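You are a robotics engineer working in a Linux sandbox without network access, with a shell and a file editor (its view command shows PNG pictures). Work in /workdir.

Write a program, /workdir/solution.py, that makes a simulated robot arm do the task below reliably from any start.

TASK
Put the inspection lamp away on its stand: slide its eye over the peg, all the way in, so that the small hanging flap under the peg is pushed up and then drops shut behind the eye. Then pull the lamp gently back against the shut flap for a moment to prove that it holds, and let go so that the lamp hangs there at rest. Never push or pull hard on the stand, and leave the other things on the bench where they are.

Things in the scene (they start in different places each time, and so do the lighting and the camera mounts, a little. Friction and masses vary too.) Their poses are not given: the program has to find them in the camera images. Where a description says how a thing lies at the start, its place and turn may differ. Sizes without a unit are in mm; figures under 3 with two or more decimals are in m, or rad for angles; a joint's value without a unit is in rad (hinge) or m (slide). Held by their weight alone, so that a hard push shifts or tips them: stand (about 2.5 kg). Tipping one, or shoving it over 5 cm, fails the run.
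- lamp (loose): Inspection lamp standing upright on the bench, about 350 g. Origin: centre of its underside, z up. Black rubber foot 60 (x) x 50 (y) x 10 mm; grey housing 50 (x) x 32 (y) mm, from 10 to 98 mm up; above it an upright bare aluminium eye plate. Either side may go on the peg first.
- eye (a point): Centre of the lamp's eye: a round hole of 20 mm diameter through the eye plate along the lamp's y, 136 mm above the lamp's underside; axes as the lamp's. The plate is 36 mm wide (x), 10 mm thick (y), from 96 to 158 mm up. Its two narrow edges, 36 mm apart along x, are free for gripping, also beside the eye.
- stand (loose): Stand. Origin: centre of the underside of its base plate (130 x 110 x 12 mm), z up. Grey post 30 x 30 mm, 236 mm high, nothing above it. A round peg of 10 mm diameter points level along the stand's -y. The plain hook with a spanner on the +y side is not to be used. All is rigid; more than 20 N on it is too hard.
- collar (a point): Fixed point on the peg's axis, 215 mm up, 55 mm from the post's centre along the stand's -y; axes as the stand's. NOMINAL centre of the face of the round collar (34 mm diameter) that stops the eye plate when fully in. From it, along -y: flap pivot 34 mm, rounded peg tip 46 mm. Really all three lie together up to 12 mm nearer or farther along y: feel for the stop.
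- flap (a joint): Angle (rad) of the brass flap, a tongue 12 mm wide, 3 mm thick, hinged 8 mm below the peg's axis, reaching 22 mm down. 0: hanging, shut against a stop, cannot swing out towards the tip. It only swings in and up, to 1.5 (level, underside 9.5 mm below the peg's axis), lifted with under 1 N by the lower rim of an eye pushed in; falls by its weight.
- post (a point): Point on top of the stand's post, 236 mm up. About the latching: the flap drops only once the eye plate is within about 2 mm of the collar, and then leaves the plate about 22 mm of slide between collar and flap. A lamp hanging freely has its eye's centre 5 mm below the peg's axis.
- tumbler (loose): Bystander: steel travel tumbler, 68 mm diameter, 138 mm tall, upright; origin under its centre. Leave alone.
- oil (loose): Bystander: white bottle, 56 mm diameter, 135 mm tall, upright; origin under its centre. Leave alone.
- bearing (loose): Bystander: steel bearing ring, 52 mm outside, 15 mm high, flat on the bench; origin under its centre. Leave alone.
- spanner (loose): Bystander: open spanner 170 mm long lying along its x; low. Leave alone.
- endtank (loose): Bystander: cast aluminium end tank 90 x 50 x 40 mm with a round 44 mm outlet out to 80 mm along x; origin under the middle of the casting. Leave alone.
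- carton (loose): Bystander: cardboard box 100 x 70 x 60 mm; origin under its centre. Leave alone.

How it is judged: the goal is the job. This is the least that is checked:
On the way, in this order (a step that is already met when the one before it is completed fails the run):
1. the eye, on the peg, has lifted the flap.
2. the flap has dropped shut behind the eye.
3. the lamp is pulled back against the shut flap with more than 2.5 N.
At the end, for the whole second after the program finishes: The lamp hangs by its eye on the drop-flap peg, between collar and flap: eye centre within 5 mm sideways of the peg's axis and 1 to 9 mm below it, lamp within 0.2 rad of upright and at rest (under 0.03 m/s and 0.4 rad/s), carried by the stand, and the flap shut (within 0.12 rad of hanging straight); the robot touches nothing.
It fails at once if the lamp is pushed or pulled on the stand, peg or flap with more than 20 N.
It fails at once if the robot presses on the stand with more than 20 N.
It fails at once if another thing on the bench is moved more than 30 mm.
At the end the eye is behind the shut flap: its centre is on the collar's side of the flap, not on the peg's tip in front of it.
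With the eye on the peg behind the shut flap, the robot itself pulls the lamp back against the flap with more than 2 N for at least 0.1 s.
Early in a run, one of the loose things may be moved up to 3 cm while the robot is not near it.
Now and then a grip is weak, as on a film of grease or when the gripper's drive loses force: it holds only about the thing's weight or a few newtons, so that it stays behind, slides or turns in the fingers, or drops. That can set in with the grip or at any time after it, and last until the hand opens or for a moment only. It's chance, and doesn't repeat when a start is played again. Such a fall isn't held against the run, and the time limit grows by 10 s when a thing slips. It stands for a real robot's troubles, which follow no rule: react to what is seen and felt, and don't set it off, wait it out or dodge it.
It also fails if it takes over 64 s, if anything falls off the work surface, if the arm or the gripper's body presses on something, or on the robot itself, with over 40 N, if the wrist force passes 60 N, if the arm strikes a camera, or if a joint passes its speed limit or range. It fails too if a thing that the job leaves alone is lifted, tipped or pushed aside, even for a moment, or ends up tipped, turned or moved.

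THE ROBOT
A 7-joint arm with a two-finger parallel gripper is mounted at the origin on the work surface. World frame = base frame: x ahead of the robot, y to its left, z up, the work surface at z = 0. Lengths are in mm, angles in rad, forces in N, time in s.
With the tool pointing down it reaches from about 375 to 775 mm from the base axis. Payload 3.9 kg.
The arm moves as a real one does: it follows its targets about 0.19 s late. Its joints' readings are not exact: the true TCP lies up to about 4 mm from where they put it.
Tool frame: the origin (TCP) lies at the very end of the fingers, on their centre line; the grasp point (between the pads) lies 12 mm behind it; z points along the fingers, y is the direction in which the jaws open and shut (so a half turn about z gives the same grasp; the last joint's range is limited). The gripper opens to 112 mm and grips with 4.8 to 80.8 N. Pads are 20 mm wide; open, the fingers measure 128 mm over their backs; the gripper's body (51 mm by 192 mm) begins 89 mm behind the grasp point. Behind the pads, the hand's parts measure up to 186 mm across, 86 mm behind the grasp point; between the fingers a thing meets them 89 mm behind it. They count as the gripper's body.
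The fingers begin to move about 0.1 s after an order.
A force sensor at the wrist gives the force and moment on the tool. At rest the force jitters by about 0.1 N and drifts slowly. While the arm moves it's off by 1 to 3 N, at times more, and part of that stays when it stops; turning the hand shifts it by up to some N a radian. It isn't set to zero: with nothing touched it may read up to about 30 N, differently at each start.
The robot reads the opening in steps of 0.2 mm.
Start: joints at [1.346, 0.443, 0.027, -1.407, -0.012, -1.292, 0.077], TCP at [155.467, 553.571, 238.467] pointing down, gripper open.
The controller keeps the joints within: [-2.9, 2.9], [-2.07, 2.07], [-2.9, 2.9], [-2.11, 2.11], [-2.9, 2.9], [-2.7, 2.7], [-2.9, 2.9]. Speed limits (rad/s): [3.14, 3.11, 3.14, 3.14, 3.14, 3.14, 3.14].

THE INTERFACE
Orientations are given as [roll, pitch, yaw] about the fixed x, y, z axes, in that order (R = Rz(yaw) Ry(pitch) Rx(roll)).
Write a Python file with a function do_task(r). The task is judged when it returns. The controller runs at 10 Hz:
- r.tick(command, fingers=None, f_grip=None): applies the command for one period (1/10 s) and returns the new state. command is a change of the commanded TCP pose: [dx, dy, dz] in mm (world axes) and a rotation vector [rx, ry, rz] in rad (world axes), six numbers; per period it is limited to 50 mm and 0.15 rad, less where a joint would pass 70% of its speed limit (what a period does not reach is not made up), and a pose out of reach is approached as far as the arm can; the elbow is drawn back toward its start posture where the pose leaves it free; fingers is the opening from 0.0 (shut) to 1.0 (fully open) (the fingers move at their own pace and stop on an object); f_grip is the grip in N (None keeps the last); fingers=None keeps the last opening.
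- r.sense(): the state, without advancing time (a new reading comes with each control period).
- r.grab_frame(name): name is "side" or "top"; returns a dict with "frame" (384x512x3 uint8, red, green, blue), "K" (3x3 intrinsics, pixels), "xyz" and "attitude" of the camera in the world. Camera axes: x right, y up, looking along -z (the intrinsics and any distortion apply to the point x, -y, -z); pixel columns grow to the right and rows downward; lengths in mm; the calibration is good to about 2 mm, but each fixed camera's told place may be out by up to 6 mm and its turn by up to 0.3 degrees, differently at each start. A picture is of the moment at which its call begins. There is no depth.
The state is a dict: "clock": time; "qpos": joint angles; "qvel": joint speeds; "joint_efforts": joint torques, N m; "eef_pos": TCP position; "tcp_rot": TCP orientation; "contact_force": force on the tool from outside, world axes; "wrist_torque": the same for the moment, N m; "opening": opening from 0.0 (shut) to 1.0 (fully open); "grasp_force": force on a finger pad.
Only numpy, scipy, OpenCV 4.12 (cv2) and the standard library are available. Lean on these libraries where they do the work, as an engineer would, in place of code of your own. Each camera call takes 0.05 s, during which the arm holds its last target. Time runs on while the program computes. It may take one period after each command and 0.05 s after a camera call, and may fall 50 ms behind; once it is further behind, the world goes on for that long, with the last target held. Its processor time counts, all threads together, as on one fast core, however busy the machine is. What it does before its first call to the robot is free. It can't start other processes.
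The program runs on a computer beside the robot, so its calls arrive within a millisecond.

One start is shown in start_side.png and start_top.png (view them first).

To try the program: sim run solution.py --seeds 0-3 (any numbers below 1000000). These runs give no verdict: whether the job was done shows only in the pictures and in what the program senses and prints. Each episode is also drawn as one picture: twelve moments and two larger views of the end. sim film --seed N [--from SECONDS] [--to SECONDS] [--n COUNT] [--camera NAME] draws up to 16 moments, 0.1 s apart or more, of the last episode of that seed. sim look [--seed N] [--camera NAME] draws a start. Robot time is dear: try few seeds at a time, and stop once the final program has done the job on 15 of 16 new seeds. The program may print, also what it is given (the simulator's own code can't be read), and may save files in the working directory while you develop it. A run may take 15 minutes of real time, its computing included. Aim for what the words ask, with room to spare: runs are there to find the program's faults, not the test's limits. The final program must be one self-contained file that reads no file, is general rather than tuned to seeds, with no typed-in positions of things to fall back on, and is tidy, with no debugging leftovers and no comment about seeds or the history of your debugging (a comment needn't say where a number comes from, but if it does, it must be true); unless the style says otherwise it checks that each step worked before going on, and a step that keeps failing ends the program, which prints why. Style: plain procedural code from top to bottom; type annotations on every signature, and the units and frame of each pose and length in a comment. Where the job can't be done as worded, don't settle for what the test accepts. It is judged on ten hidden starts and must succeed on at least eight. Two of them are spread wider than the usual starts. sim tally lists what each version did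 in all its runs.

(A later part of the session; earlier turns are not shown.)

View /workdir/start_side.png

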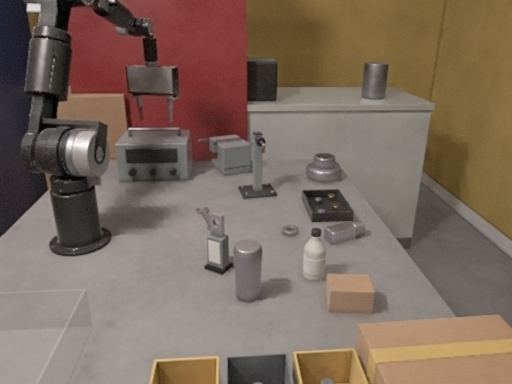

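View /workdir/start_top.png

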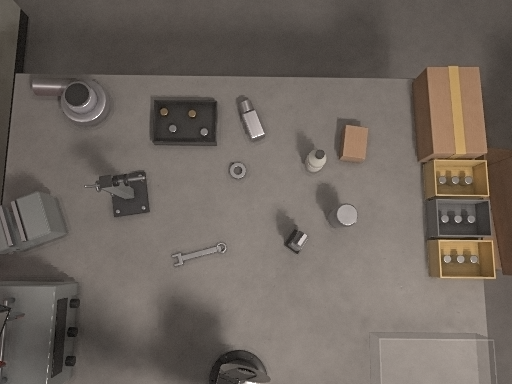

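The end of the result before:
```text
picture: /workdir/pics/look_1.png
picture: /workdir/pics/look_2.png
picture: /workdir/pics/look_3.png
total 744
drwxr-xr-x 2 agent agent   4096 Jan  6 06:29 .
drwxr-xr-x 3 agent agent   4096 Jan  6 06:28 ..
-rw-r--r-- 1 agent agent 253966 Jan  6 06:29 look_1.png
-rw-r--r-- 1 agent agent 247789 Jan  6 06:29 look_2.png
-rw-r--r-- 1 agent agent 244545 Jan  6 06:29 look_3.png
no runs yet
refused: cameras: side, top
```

```bash
cd /workdir; mkdir -p data; cat > collect.py <<'E'
import numpy as np, pickle, time, os
def do_task(r):
    out={'s':r.sense()}
    for c in ('side','top'):
        out[c]=[r.grab_frame(c) for _ in range(4)]
    n=len([f for f in os.listdir('/workdir/data') if f.startswith('c')])
    print(out['s']); 
    for c in ('side','top'): print({k:v for k,v in out[c][0].items() if k!='frame'})
    pickle.dump(out,open('/workdir/data/c%d.pkl'%n,'wb'))
E
sim run collect.py --seeds 0-0; ls data
```

```text
seed 0: ran (1.7 s)
  peaks (forces smoothed over 0.04 s; joint_speed as a share of its limit): {'wrist_N': 0.03, 'joint_speed': 0.0}
  printed:
    {'clock': 0.0, 'qpos': array([ 1.34588097,  0.44351334,  0.02752061, -1.40801981, -0.01210074,
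           -1.29164713,  0.07703591]), 'qvel': array([-0.00324801, -0.00143171, -0.00245354, -0.00017136,  0.0014494 ,
            0.00463388,  0.00104915]), 'joint_efforts': array([-2.14503371e-02, -4.10303813e+01, -1.49382445e+00,  1.29861128e+01,
           -7.19669017e-01, -7.78351118e-03,  1.89851260e-02]), 'eef_pos': array([155.30742396, 553.23766499, 237.83783633]), 'tcp_rot': array([-3.14152177e+00,  1.43045558e-03,  1.29705527e+00]), 'contact_force': array([  3.54924682,   6.67104997, -11.16440129]), 'wrist_torque': array([ 0.16881414, -0.21358881, -0.07573708]), 'grasp_force': 0.0, 'opening': 1.0000089206066012}
    {'K': array([[426.76637469,   0.        , 265.97475724],
           [  0.        , 426.76637469, 184.82342579],
           [  0.        ,   0.        ,   1.        ]]), 'xyz': array([  452.16623099, -1176.16125964,   601.70088764]), 'attitude': array([ 1.19857403, -0.00915947, -0.0818722 ])}
    {'K': array([[419.72652963,   0.        , 250.50034756],
           [  0.        , 419.72652963, 189.47926467],
           [  0.        ,   0.        ,   1.        ]]), 'xyz': array([ 372.67507038,  -32.71873174, 1281.93206508]), 'attitude': array([ 0.15361287, -0.00182409, -1.57811272])}
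1 run
c0.pkl
```

```bash
cd /workdir; sim run collect.py --seeds 1-15 | grep -A1 -E "xyz" | grep -o "xyz.*"; ls data; cat > v.py <<'E'
import pickle,cv2,numpy as np
for c in ('top','side'):
  for g in range(2):
    ims=[pickle.load(open(f'data/c{i}.pkl','rb'))[c][0]['frame'][:,:,::-1] for i in range(g*8,g*8+8)]+[np.zeros((384,512,3),np.uint8)]
    cv2.imwrite(f'pics/m_{c}{g}.png',np.vstack([np.hstack(ims[k*3:k*3+3]) for k in range(3)]))
E
python3 v.py
```

View /workdir/pics/m_top0.png

View /workdir/pics/m_side0.png

```text
xyz': array([  451.73292764, -1161.83235261,   616.11923462]), 'attitude': array([ 1.18435168,  0.02575439, -0.09466392])}
xyz': array([ 355.16904801,  -22.14618348, 1302.99146332]), 'attitude': array([ 0.16231722,  0.00401421, -1.59073   ])}
xyz': array([  448.0063713 , -1157.90110802,   637.87588252]), 'attitude': array([ 1.16353429, -0.01306792, -0.09215505])}
xyz': array([ 366.59844316,   -5.19087657, 1308.30086458]), 'attitude': array([ 0.15741005, -0.02719869, -1.55634199])}
xyz': array([  431.7126679 , -1152.30691261,   602.39643986]), 'attitude': array([ 1.19554963, -0.01021274, -0.08936475])}
xyz': array([ 379.62816178,  -21.98912889, 1309.21119883]), 'attitude': array([ 0.12756397,  0.00723923, -1.54754563])}
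xyz': array([  467.36612824, -1188.97547736,   630.66203619]), 'attitude': array([ 1.18528747, -0.00137988, -0.04579611])}
xyz': array([ 356.22511808,  -35.24908677, 1306.3803263 ]), 'attitude': array([ 0.16441956,  0.01381386, -1.55891873])}
xyz': array([  434.7580539 , -1165.14334835,   621.56431022]), 'attitude': array([ 1.20088363,  0.02354248, -0.09861554])}
xyz': array([ 365.12233553,  -10.30308497, 1294.05318475]), 'attitude': array([ 0.1494907 , -0.01676318, -1.58689713])}
xyz': array([  452.31824111, -1175.59918195,   614.96239085]), 'attitude': array([ 1.20403611, -0.02959442, -0.05991965])}
xyz': array([ 392.28895496,  -36.30088969, 1296.4620744 ]), 'attitude': array([ 0.13739012, -0.0031995 , -1.55813907])}
xyz': array([  433.72536587, -1180.42065278,   622.1365713 ]), 'attitude': array([ 1.17993096,  0.02728757, -0.08977072])}
xyz': array([ 351.96533332,  -31.57326382, 1287.00770868]), 'attitude': array([ 0.16660271,  0.01217537, -1.54122032])}
xyz': array([  466.76207261, -1174.50898751,   640.3043854 ]), 'attitude': array([ 1.18194581,  0.0024651 , -0.07156082])}
xyz': array([ 387.12192248,  -13.68228364, 1298.86699591]), 'attitude': array([ 0.13634361, -0.02830763, -1.54797108])}
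xyz': array([  465.27963052, -1159.63032885,   624.37086675]), 'attitude': array([ 1.18346441, -0.0211347 , -0.06721501])}
xyz': array([ 365.53497696,  -22.84179249, 1307.68344622]), 'attitude': array([ 1.62562033e-01, -6.11957796e-04, -1.59769745e+00])}
xyz': array([  469.23149144, -1157.3128759 ,   640.70090967]), 'attitude': array([ 1.17740176, -0.02463101, -0.06201178])}
xyz': array([ 391.97578328,  -31.86365415, 1313.27523588]), 'attitude': array([ 0.11367743, -0.00919727, -1.5465709 ])}
xyz': array([  458.9117703 , -1178.24412922,   644.25375569]), 'attitude': array([ 1.17575664,  0.00311303, -0.05502464])}
xyz': array([ 362.13065956,  -30.28886443, 1313.54602986]), 'attitude': array([ 0.15372934,  0.01460279, -1.57675588])}
xyz': array([  435.16547907, -1157.34538117,   634.09302536]), 'attitude': array([ 1.17681389,  0.01883695, -0.10335202])}
xyz': array([ 374.75698582,  -15.53047447, 1296.17412643]), 'attitude': array([ 0.14754272, -0.01514978, -1.56684112])}
xyz': array([  438.69295747, -1169.66944907,   632.19593635]), 'attitude': array([ 1.19351754, -0.00228987, -0.09039463])}
xyz': array([ 389.45638554,  -25.00478473, 1309.62964586]), 'attitude': array([ 0.13187545,  0.00324981, -1.58115574])}
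xyz': array([  443.3980356 , -1179.30777341,   619.70212151]), 'attitude': array([ 1.19476238e+00, -2.83537581e-04, -8.75404777e-02])}
xyz': array([ 386.32384575,  -22.57150527, 1300.46965307]), 'attitude': array([ 0.11974165, -0.01038942, -1.54808631])}
xyz': array([  446.94979042, -1164.57530773,   631.82573448]), 'attitude': array([ 1.18439908, -0.01130515, -0.09191169])}
xyz': array([ 362.58776189,  -18.200689  , 1308.28033991]), 'attitude': array([ 0.14615393,  0.00458409, -1.55433097])}
c0.pkl
c1.pkl
c10.pkl
c11.pkl
c12.pkl
c13.pkl
c14.pkl
c15.pkl
c2.pkl
c3.pkl
c4.pkl
c5.pkl
c6.pkl
c7.pkl
c8.pkl
c9.pkl
```

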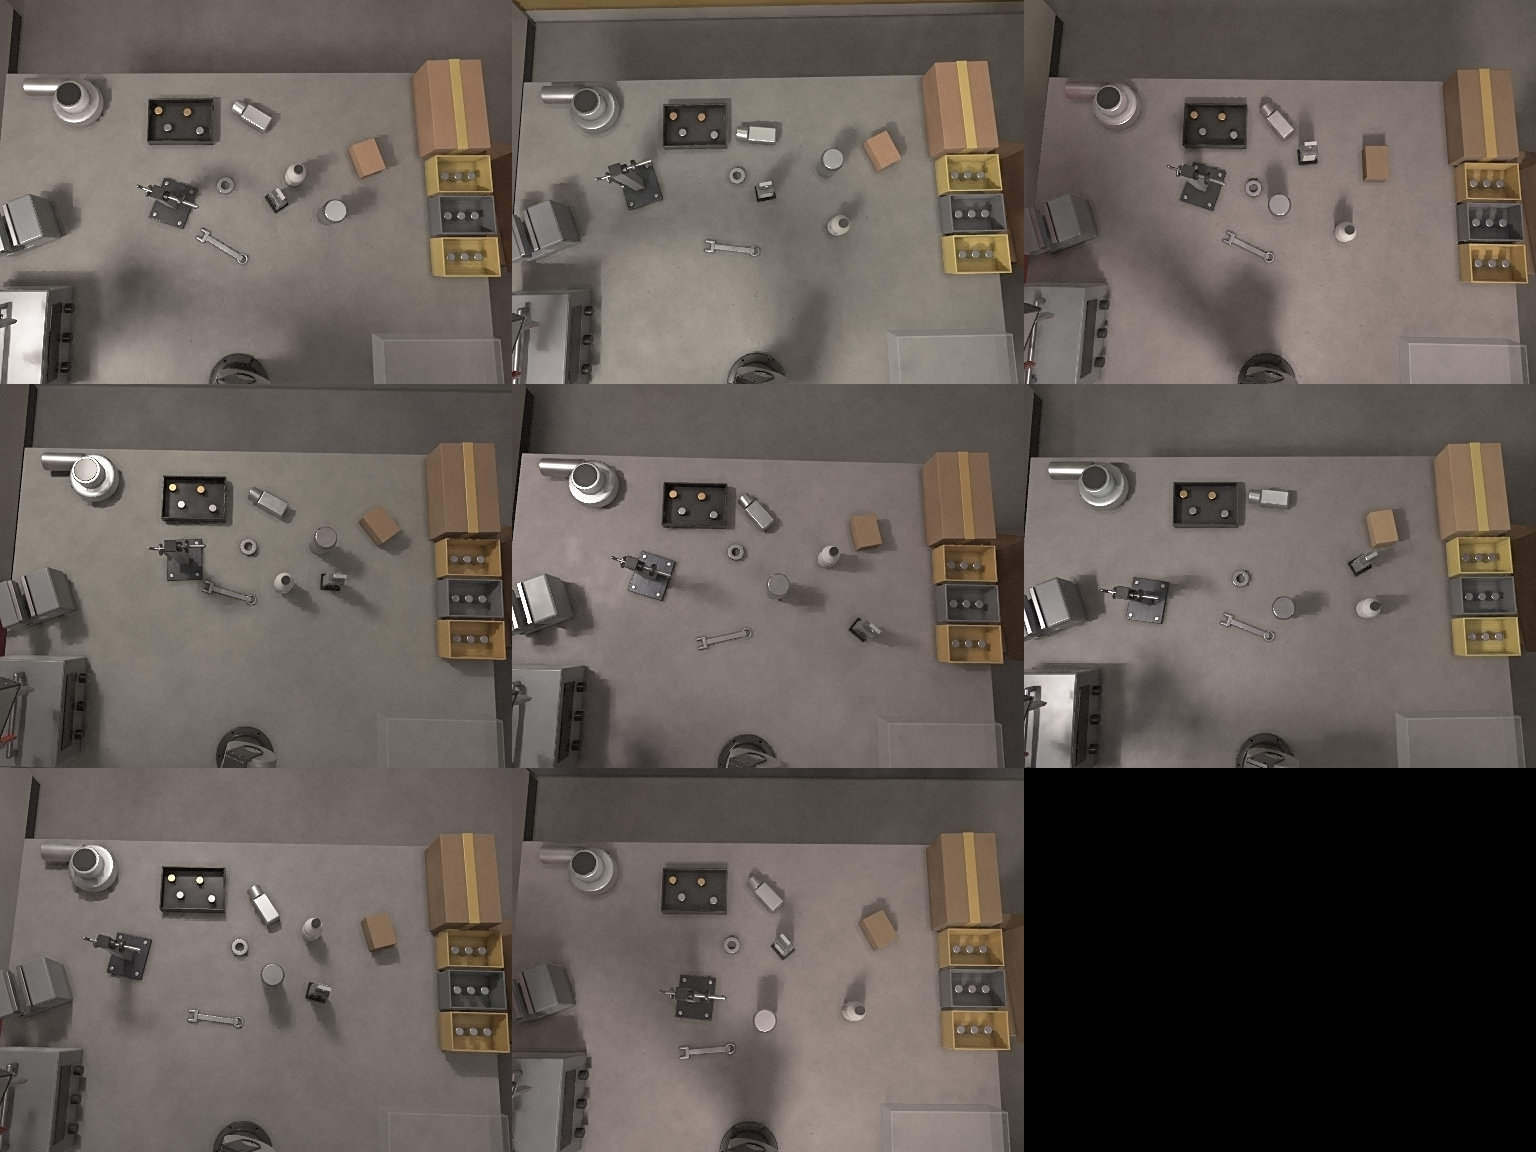

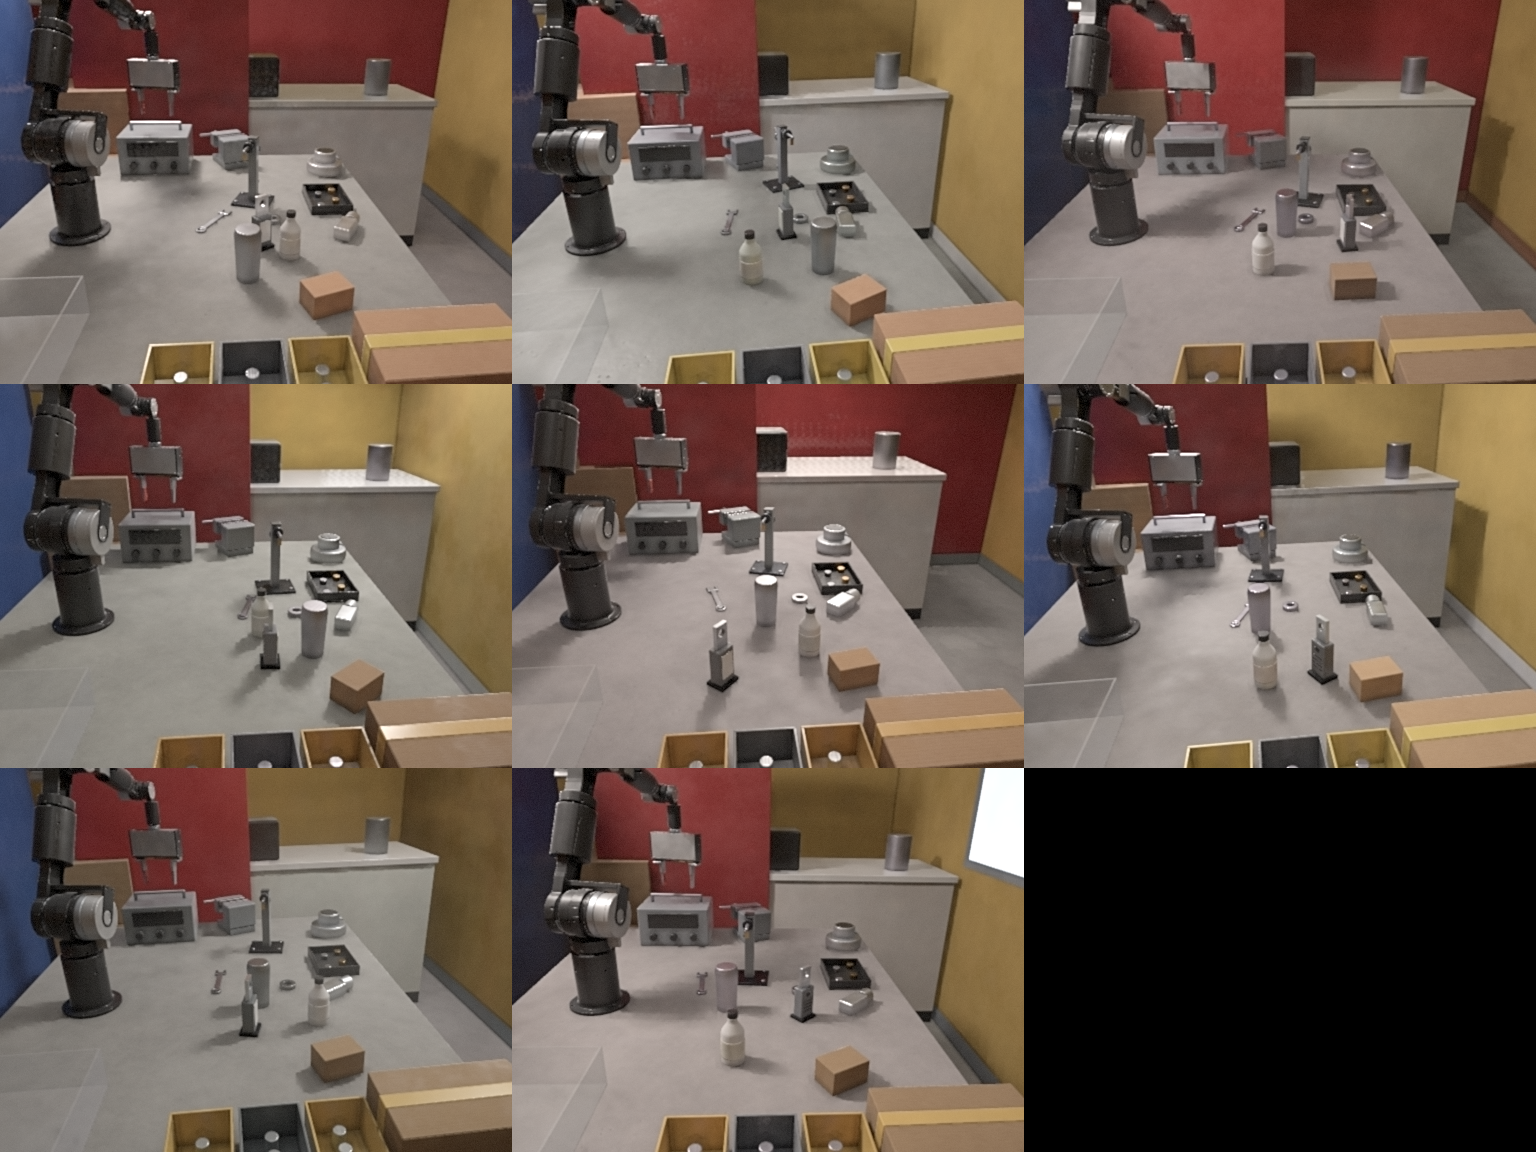

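```bash
cd /workdir; cat > z.py <<'E'
import pickle,cv2,numpy as np
L=lambda i:pickle.load(open(f'data/c{i}.pkl','rb'))
# seed: top lamp, top stand, side lamp, side stand
P={0:[(277,199),(170,200),(264,222),(252,172)],1:[(253,191),(122,182),(274,215),(272,160)],4:[(353,245),(132,190),(210,270),(256,158)],5:[(340,178),(115,214),(298,265),(241,165)],7:[(271,177),(180,229),(291,225),(238,180)]}
rows=[]
for i,ps in P.items():
    d=L(i);row=[]
    for c,(x,y) in zip(('top','top','side','side'),ps):
        im=np.mean([f['frame'] for f in d[c]],0)[y-42:y+42,x-42:x+42,::-1]
        row.append(cv2.resize(np.clip(im*1.4,0,255).astype(np.uint8),None,fx=5,fy=5,interpolation=cv2.INTER_CUBIC))
    rows.append(np.hstack(row))
    print([np.std(d[c][0]['frame'].astype(float)-d[c][1]['frame']) for c in ('top','side')], d['top'][0].keys(), d['top'][0]['K'].ravel()[[0,2,5]], d['side'][0]['K'].ravel()[[0,2,5]], d['s']['eef_pos'])
cv2.imwrite('pics/z.png',np.vstack(rows[:3]));cv2.imwrite('pics/z2.png',np.vstack(rows[3:]))
E
python3 z.py
```

View /workdir/pics/z.png

View /workdir/pics/z2.png

View /workdir/pics/m_top1.png

View /workdir/pics/m_side1.png

```text
[np.float64(2.1851733206564394), np.float64(2.5899050067430474)] dict_keys(['frame', 'K', 'xyz', 'attitude']) [419.72652963 250.50034756 189.47926467] [426.76637469 265.97475724 184.82342579] [155.30742396 553.23766499 237.83783633]
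[np.float64(2.1850532894647645), np.float64(2.323045812749282)] dict_keys(['frame', 'K', 'xyz', 'attitude']) [419.72652963 250.50034756 189.47926467] [426.76637469 265.97475724 184.82342579] [155.3103917  553.24470094 237.81840807]
[np.float64(2.309830119945869), np.float64(2.6674848875043655)] dict_keys(['frame', 'K', 'xyz', 'attitude']) [419.72652963 250.50034756 189.47926467] [426.76637469 265.97475724 184.82342579] [155.29748579 553.26686016 237.82608131]
[np.float64(2.266486736391617), np.float64(2.361939263769063)] dict_keys(['frame', 'K', 'xyz', 'attitude']) [419.72652963 250.50034756 189.47926467] [426.76637469 265.97475724 184.82342579] [155.29613027 553.22596555 237.82505   ]
[np.float64(2.2417507250952253), np.float64(2.46981684243754)] dict_keys(['frame', 'K', 'xyz', 'attitude']) [419.72652963 250.50034756 189.47926467] [426.76637469 265.97475724 184.82342579] [155.33636552 553.24908725 237.83841128]
```

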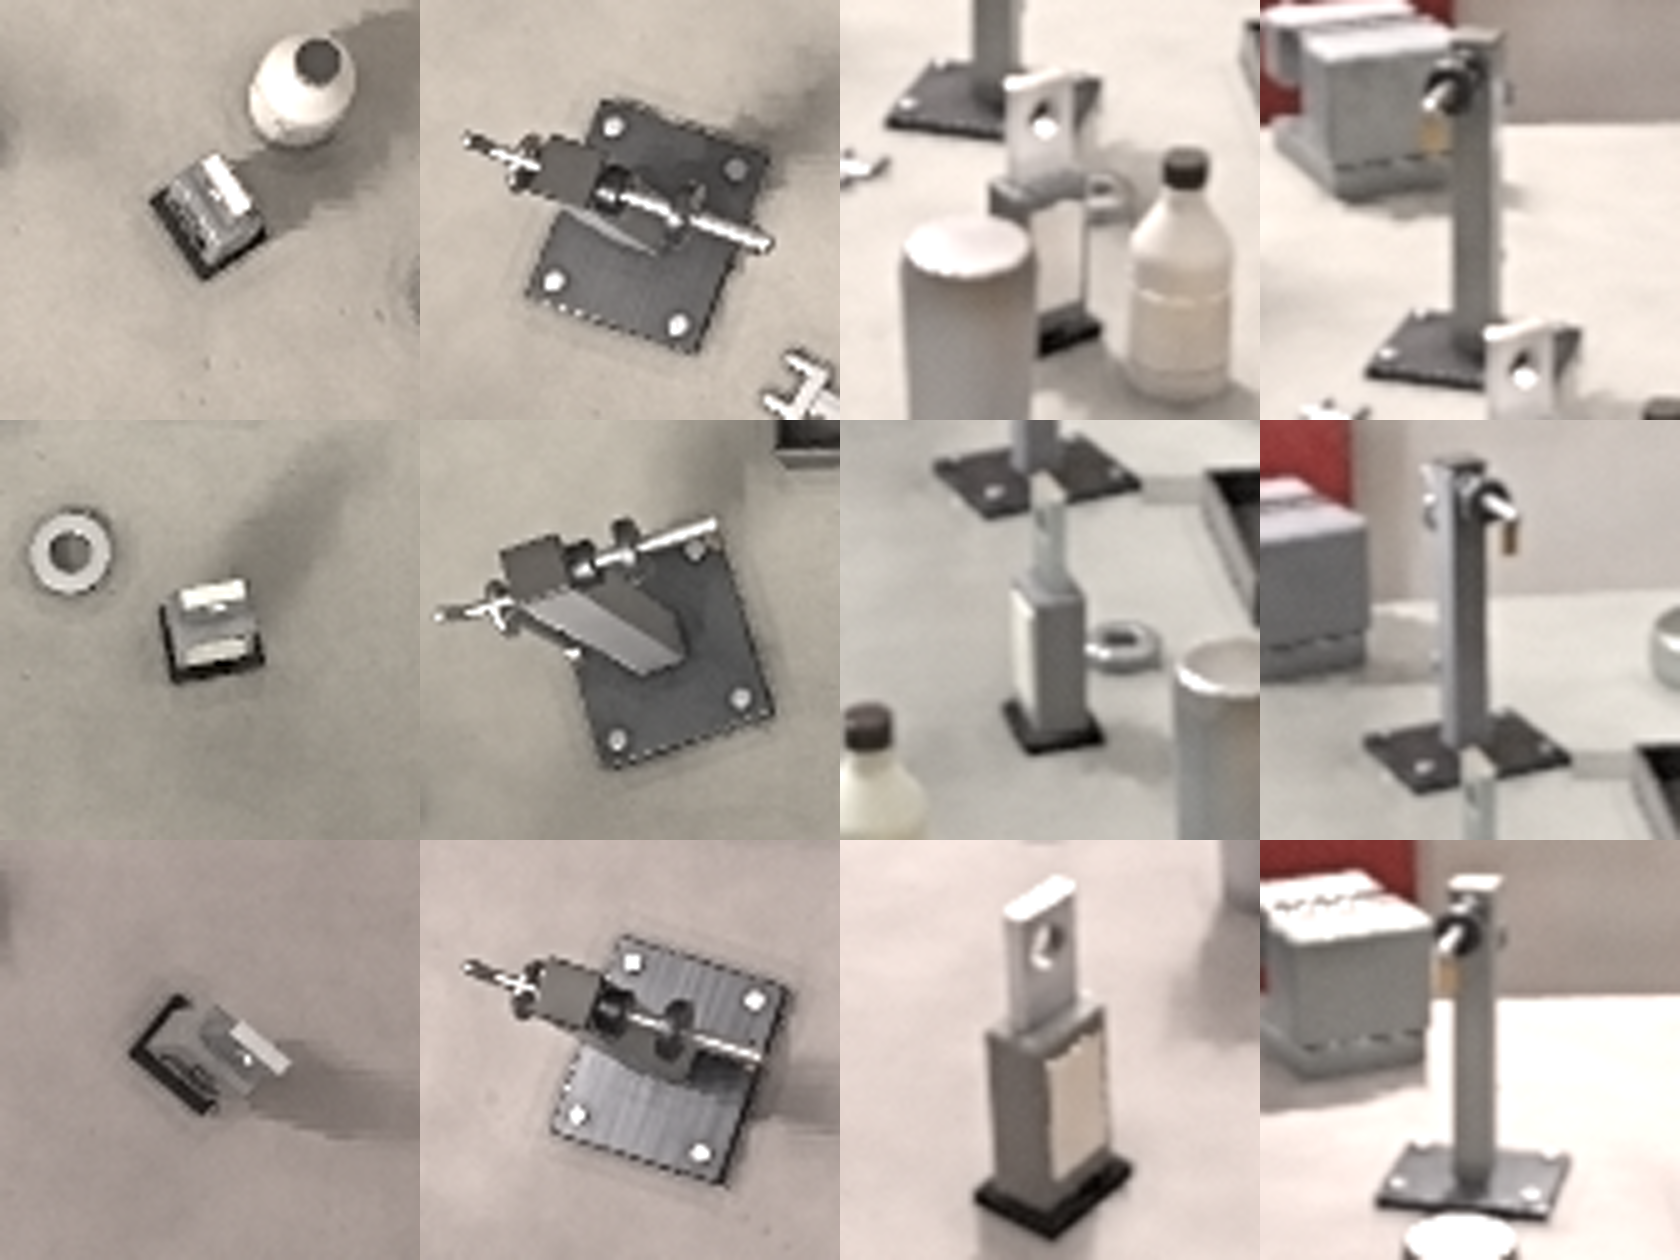

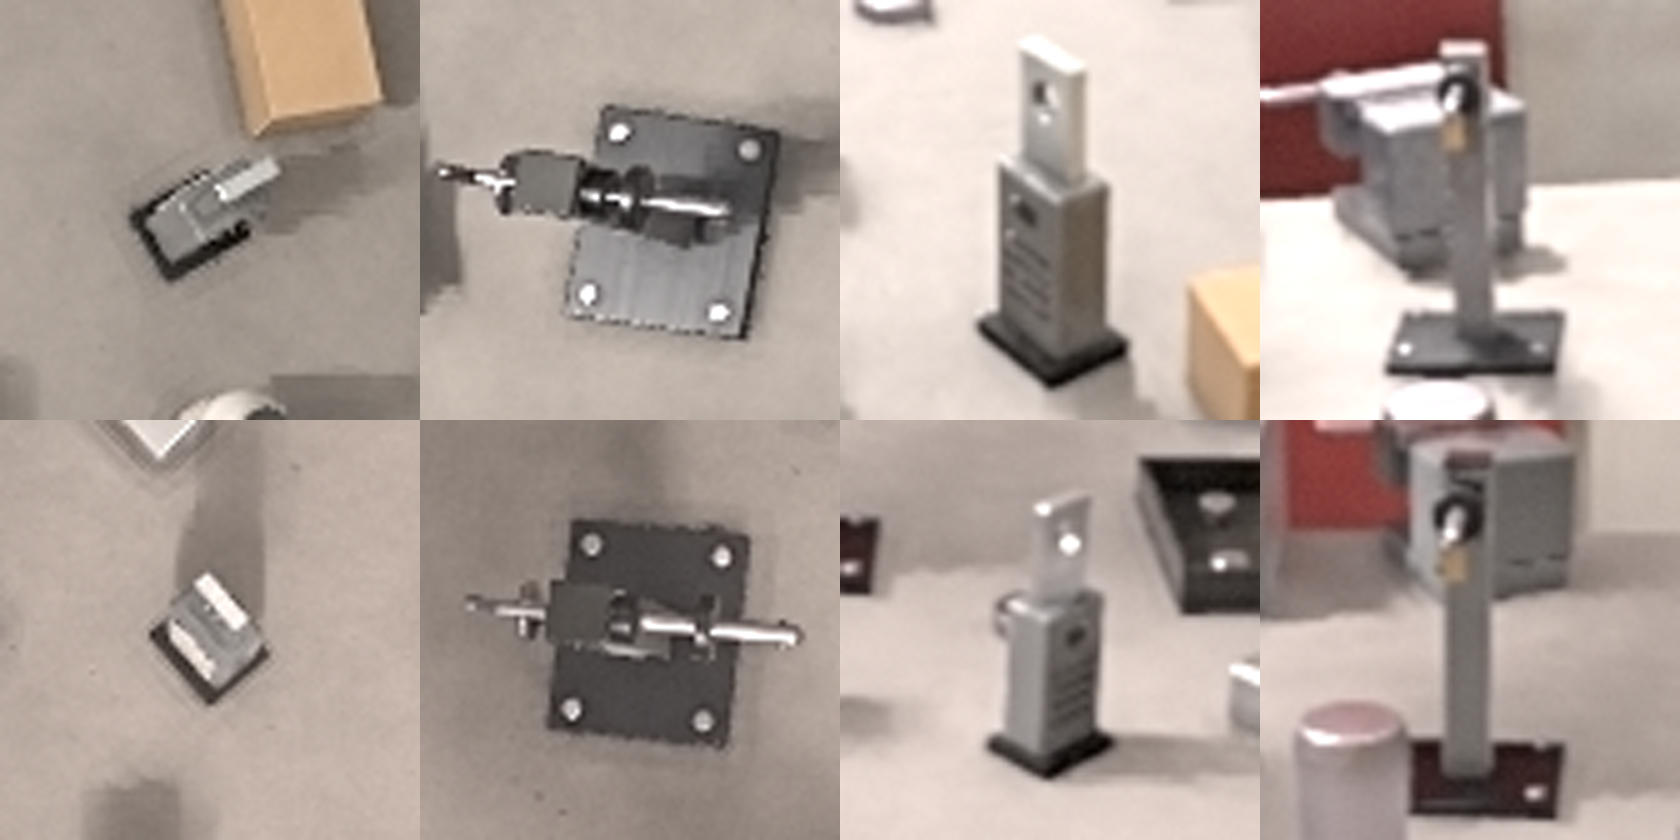

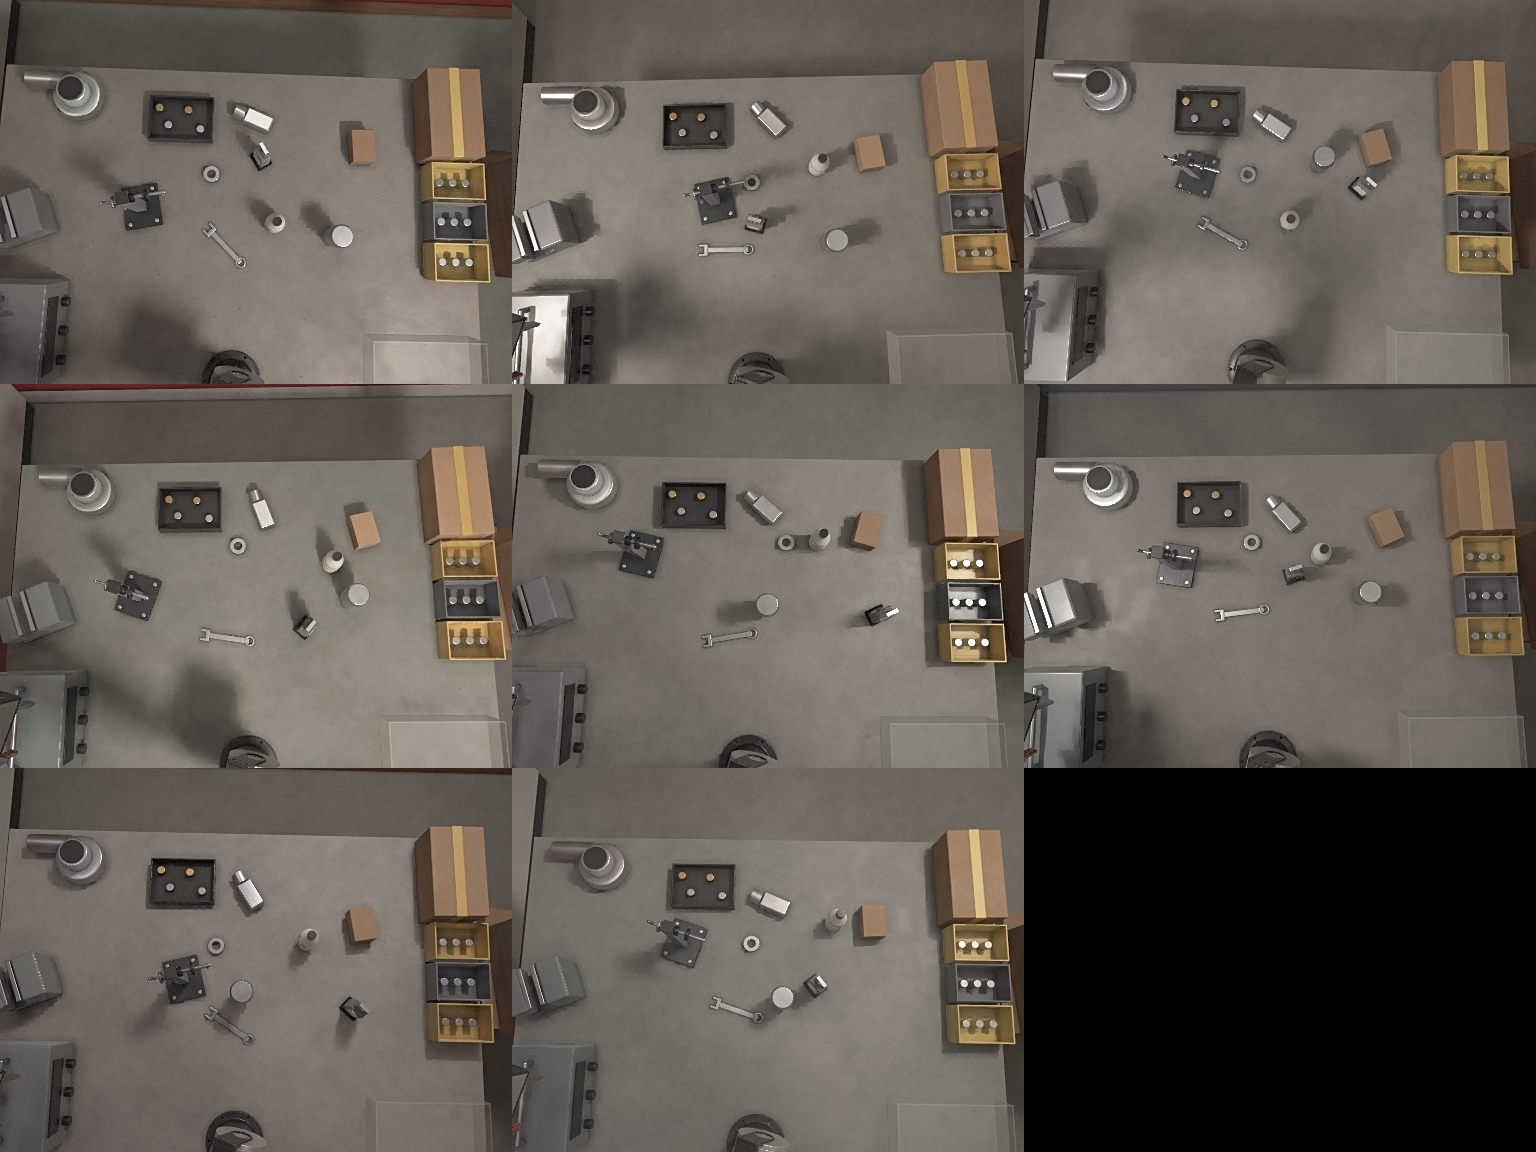

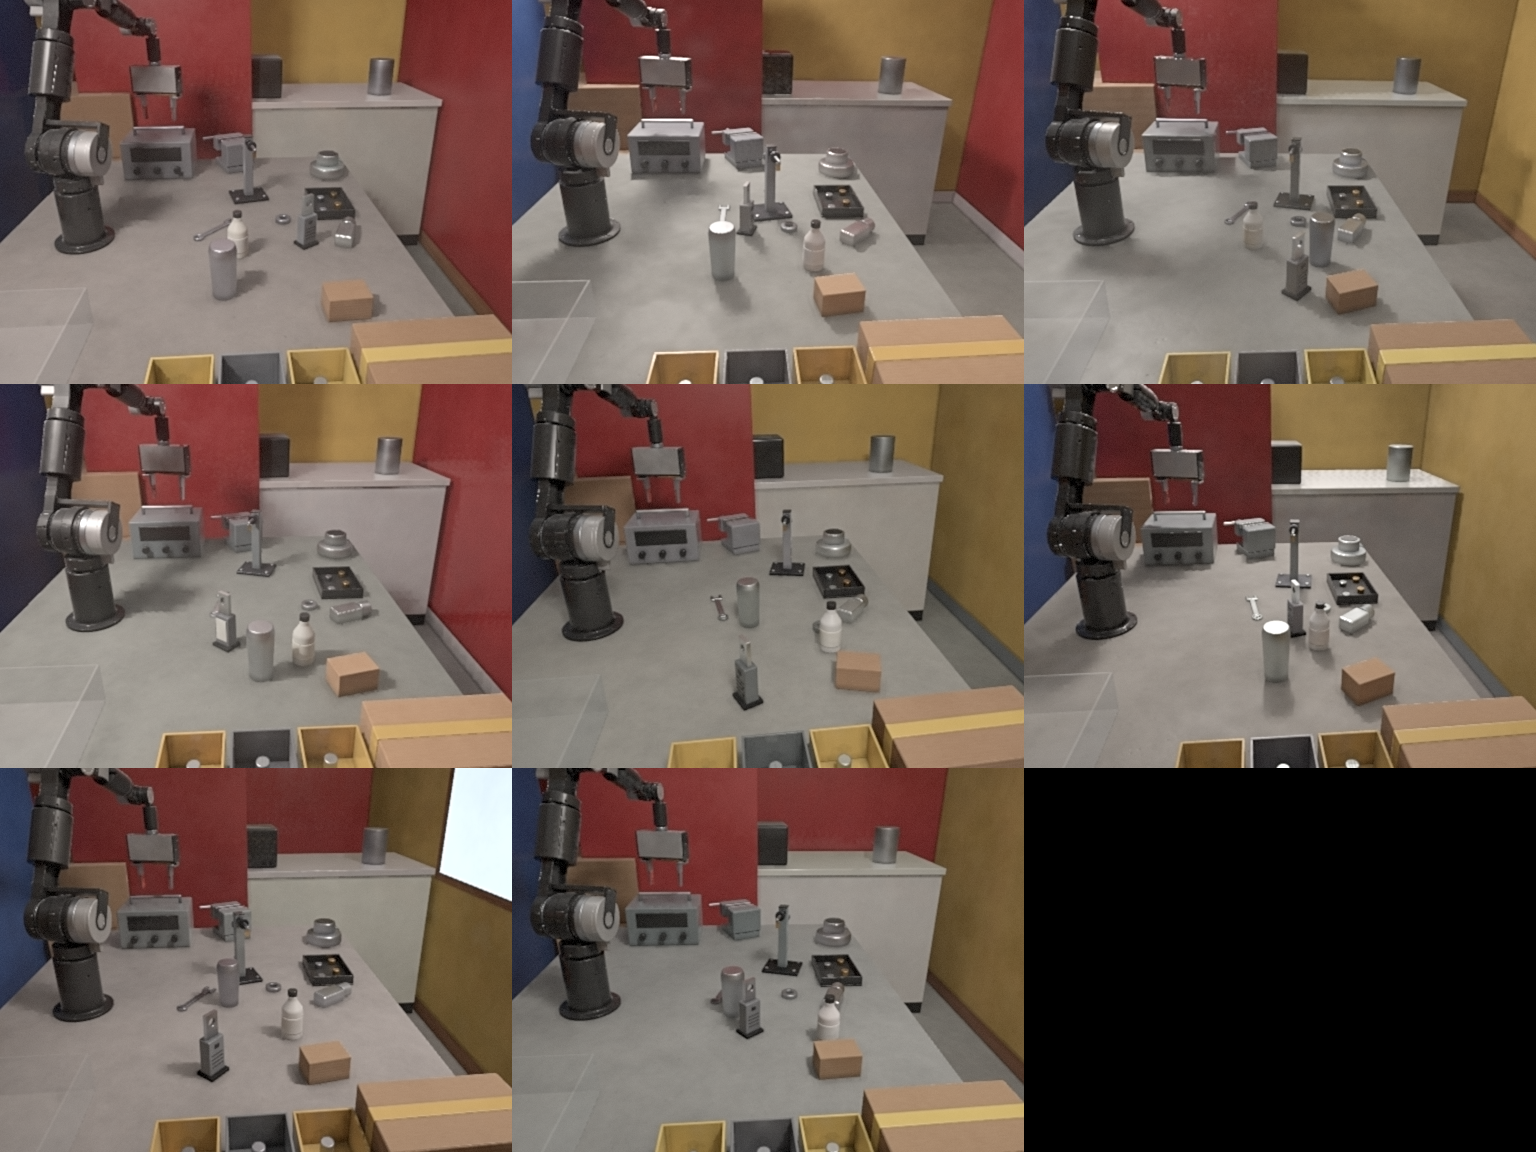

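```bash
cd /workdir; cat > vis.py <<'E'
import numpy as np, cv2
from scipy.spatial.transform import Rotation as Rot
from scipy.optimize import minimize
def box(x,y,z): return np.array([[x[0],y[0],z[0]],[x[1],y[1],z[1]]],float)
def make_model(boxes,step=4.0):
    P=[];D=[]
    for b in boxes:
        for a in range(3):
            i,j=(a+1)%3,(a+2)%3
            L=b[1,a]-b[0,a]; n=max(1,int(round(L/step)))
            for u in b[:,i]:
                for v in b[:,j]:
                    p=np.zeros((n,3));p[:,a]=b[0,a]+(np.arange(n)+.5)*L/n;p[:,i]=u;p[:,j]=v
                    P.append(p);D.append(np.tile(np.eye(3)[a],(n,1)))
    return dict(boxes=np.array(boxes),pts=np.vstack(P),dirs=np.vstack(D))
LAMP=make_model([box((-30,30),(-25,25),(0,10)),box((-25,25),(-16,16),(10,98)),box((-18,18),(-5,5),(98,158))])
STAND=make_model([box((-65,65),(-55,55),(0,12)),box((-15,15),(-15,15),(12,236))],5)
def view(frames):
    f=frames[0]
    im=np.mean([g['frame'] for g in frames],0).astype(np.float32)
    g=np.log(im.mean(2)+20)
    g=cv2.GaussianBlur(g,(0,0),0.6)
    gx=cv2.Sobel(g,cv2.CV_32F,1,0,ksize=3)/8;gy=cv2.Sobel(g,cv2.CV_32F,0,1,ksize=3)/8
    return dict(im=im,grad=np.dstack([gx,gy]),K=f['K'],c=np.array(f['xyz'],float),R=Rot.from_euler('xyz',f['attitude']).as_matrix()*[1,-1,-1])
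def project(v,p):
    q=(p-v['c'])@v['R']
    return q[...,:2]/q[...,2:]*v['K'][0,0]+v['K'][:2,2]
def backproject(v,uv,z):
    d=v['R']@np.linalg.solve(v['K'],[uv[0],uv[1],1.0]); return v['c']+d*(z-v['c'][2])/d[2]
def visible(m,v,R,t):
    eye=(v['c']-t)@R
    d=eye-m['pts']; d[np.abs(d)<1e-6]=1e-6
    b=m['boxes']+np.array([[.2],[-.2]])
    a=(b[:,:,None,:]-m['pts'])/d
    lo=a.min(1).max(-1);hi=a.max(1).min(-1)
    return ~((hi>np.maximum(lo,0))).any(0)
def outline(m,v,R,t):
    k=visible(m,v,R,t); p=m['pts'][k]; w=p@R.T+t
    e=project(v,w+m['dirs'][k]@R.T)-project(v,w)
    L=np.linalg.norm(e,axis=1)+1e-9
    return p,np.c_[-e[:,1],e[:,0]]/L[:,None],L
def strength(v,uv,n,interp=cv2.INTER_LINEAR):
    g=cv2.remap(v['grad'],uv.astype(np.float32).reshape(-1,len(n),2),None,interp)
    a=np.abs(g[...,0]*n[:,0]+g[...,1]*n[:,1]); b=np.abs(g[...,0]*n[:,1]-g[...,1]*n[:,0])
    return (a-b)/(a+b+0.08)
def Rz(a): return Rot.from_euler('z',a).as_matrix()
def search(m,views,centre,half,step,yaws):
    g=np.arange(-half,half+.1,step); off=np.stack(np.meshgrid(g,g,[0.]),-1).reshape(-1,3)
    best=(-9,)
    for y in yaws:
        R=Rz(y); s=0
        for v in views:
            p,n,L=outline(m,v,R,centre)
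            uv=project(v,p@R.T+centre)[None]+(project(v,centre+off+[0,0,50])-project(v,centre+[0,0,50]))[:,None]
            s=s+strength(v,uv,n)@L/L.sum()/len(views)
        i=s.argmax()
        if s[i]>best[0]: best=(s[i],centre+off[i],y)
    return best
def refine(m,views,t,yaw,free=True):
    R=Rz(yaw); O=[outline(m,v,R,t) for v in views]
    def f(x):
        R=Rz(yaw+x[2]/40);s=0
        for k,(v,(p,n,L)) in enumerate(zip(views,O)):
            uv=project(v,p@R.T+t+[x[0],x[1],0])
            if k==1: uv=uv+x[3:5]/3
            s+=(strength(v,uv,n,cv2.INTER_CUBIC)@L)[0]/L.sum()/len(views)
        return -s
    # side shift first
    v=views[1];p,n,L=O[1];g=np.arange(-4,4.1,.5);sh=np.stack(np.meshgrid(g,g),-1).reshape(-1,2)
    s=strength(v,project(v,p@R.T+t)[None]+sh[:,None],n)@L
    x0=np.r_[0,0,0,sh[s.argmax()]*3]
    r=minimize(f,x0,method='Nelder-Mead',options=dict(initial_simplex=x0+np.vstack([np.zeros(5),np.eye(5)*1.5]),xatol=.05,fatol=1e-4))
    return -r.fun,t+[r.x[0],r.x[1],0],yaw+r.x[2]/40,r.x[3:]/3
def dark_spots(v):
    g=v['im'].mean(2)
    bg=cv2.morphologyEx(cv2.GaussianBlur(g,(0,0),1.5),cv2.MORPH_CLOSE,np.ones((15,15)))
    mask=(g<0.42*bg).astype(np.uint8)
    return mask
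def draw(m,v,R,t,sh=0,half=42,z=5):
    p,n,L=outline(m,v,R,t); uv=project(v,p@R.T+t)+sh
    c=np.round((uv.min(0)+uv.max(0))/2).astype(int)
    im=cv2.getRectSubPix(np.clip(v['im'][:,:,::-1]*1.4,0,255).astype(np.uint8),(2*half+1,2*half+1),(float(c[0]),float(c[1])))
    im=cv2.resize(im,None,fx=z,fy=z,interpolation=cv2.INTER_CUBIC)
    for q in (uv-c+half+.5)*z-.5: cv2.circle(im,(int(round(q[0])),int(round(q[1]))),1,(0,0,255),-1)
    return im
E
cat > t1.py <<'E'
from vis import *
import pickle,time
rows=[];res={}
for i in range(16):
    d=pickle.load(open(f'data/c{i}.pkl','rb')); V=[view(d['top']),view(d['side'])]
    out=[]
    for m,c,h,yaws in((LAMP,[550,-200,0],260,np.arange(0,np.pi,.13)),(STAND,[550,280,0],200,np.arange(-.7,.7,.07))):
        best=(-9,)
        for cx in np.arange(-h,h+1,100):
          for cy in np.arange(-h,h+1,100):
            b=search(m,V[:1],np.array(c,float)+[cx,cy,0],52,3,yaws)
            b=search(m,V,b[1],6,2,b[2]+np.array([-.06,0,.06]))
            if b[0]>best[0]: best=b
        r=refine(m,V,best[1],best[2]); print(i,np.round(best[0],2),np.round(r[0],2),r[1].round(1),round(r[2],3),r[3].round(2))
        out+=[draw(m,V[0],Rz(r[2]),r[1]),draw(m,V[1],Rz(r[2]),r[1],r[3])]; res[i,len(out)//2-1]=r
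    rows.append(np.hstack(out))
pickle.dump(res,open('data/res.pkl','wb'))
for k in range(4): cv2.imwrite(f'pics/f{k}.png',np.vstack(rows[4*k:4*k+4]))
E
time python3 t1.py
```

View /workdir/pics/f0.png

```text
0 0.26 0.31 [ 535.6 -115.     0. ] 0.586 [-1.99  0.65]
0 0.3 0.35 [529.7 198.2   0. ] -0.338 [-1.56  0.5 ]
1 0.25 0.38 [559.  -28.3   0. ] 1.726 [2.68 2.86]
1 0.24 0.27 [595.2 334.4   0. ] 0.285 [ 0.36 -0.69]
2 0.37 0.4 [ 679.1 -117.4    0. ] 1.666 [0.97 0.03]
2 0.33 0.36 [581.1 209.9   0. ] -0.301 [-0.11 -0.46]
3 0.33 0.37 [ 524.8 -257.2    0. ] 1.489 [0.97 0.29]
3 0.37 0.44 [585.5 199.6   0. ] 0.044 [0.78 1.42]
4 0.36 0.39 [ 403.9 -343.     0. ] 0.916 [-0.36 -0.52]
4 0.39 0.4 [557.5 305.5   0. ] -0.263 [-0.4  -0.43]
5 0.38 0.41 [ 583.5 -299.9    0. ] 2.083 [ 0.23 -0.74]
5 0.29 0.34 [479.8 352.5   0. ] -0.141 [-0.81 -1.15]
6 0.35 0.38 [ 463.8 -212.8    0. ] 1.335 [-0.58 -0.64]
6 0.4 0.46 [560.7 366.5   0. ] -0.182 [-1.2  -0.66]
7 0.32 0.37 [602.2 -99.2   0. ] 0.733 [ 1.2  -1.95]
7 0.34 0.37 [446.6 165.5   0. ] -0.068 [ 1.05 -0.85]
8 0.35 0.37 [663.3 -75.5   0. ] 0.555 [-0.12  0.71]
8 0.36 0.41 [504.5 286.2   0. ] 0.201 [-0.08  0.99]
9 0.25 0.37 [469.6  -2.5   0. ] 1.319 [-3.19  0.37]
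9 0.28 0.39 [548.4 119.9   0. ] 0.195 [-4.01 -0.45]
10 0.31 0.35 [ 552.5 -306.6    0. ] 0.889 [ 0.03 -2.24]
10 0.32 0.38 [587.3 202.    0. ] -0.258 [-1.32 -2.28]
11 0.27 0.34 [ 395.4 -179.1    0. ] 2.378 [ 2.9  -1.75]
11 0.29 0.35 [497.3 340.8   0. ] -0.322 [ 1.86 -1.  ]
12 0.26 0.34 [ 438.9 -381.2    0. ] 1.975 [-1.83  1.32]
12 0.25 0.42 [626.6 341.3   0. ] -0.229 [-3.37 -0.19]
13 0.26 0.34 [557.7 -80.4   0. ] 1.825 [-1.8  -0.26]
13 0.3 0.37 [590.2 286.6   0. ] -0.166 [-1.28  0.31]
14 0.35 0.4 [ 394.  -344.8    0. ] 0.845 [-0.7   1.99]
14 0.29 0.33 [470.4 171.8   0. ] 0.271 [0.37 2.16]
15 0.35 0.39 [ 467.9 -172.5    0. ] 0.678 [0.   0.13]
15 0.35 0.38 [600.3 238.7   0. ] -0.307 [-0.56  0.55]

real	5m12.539s
user	5m35.680s
sys	0m47.298s
```

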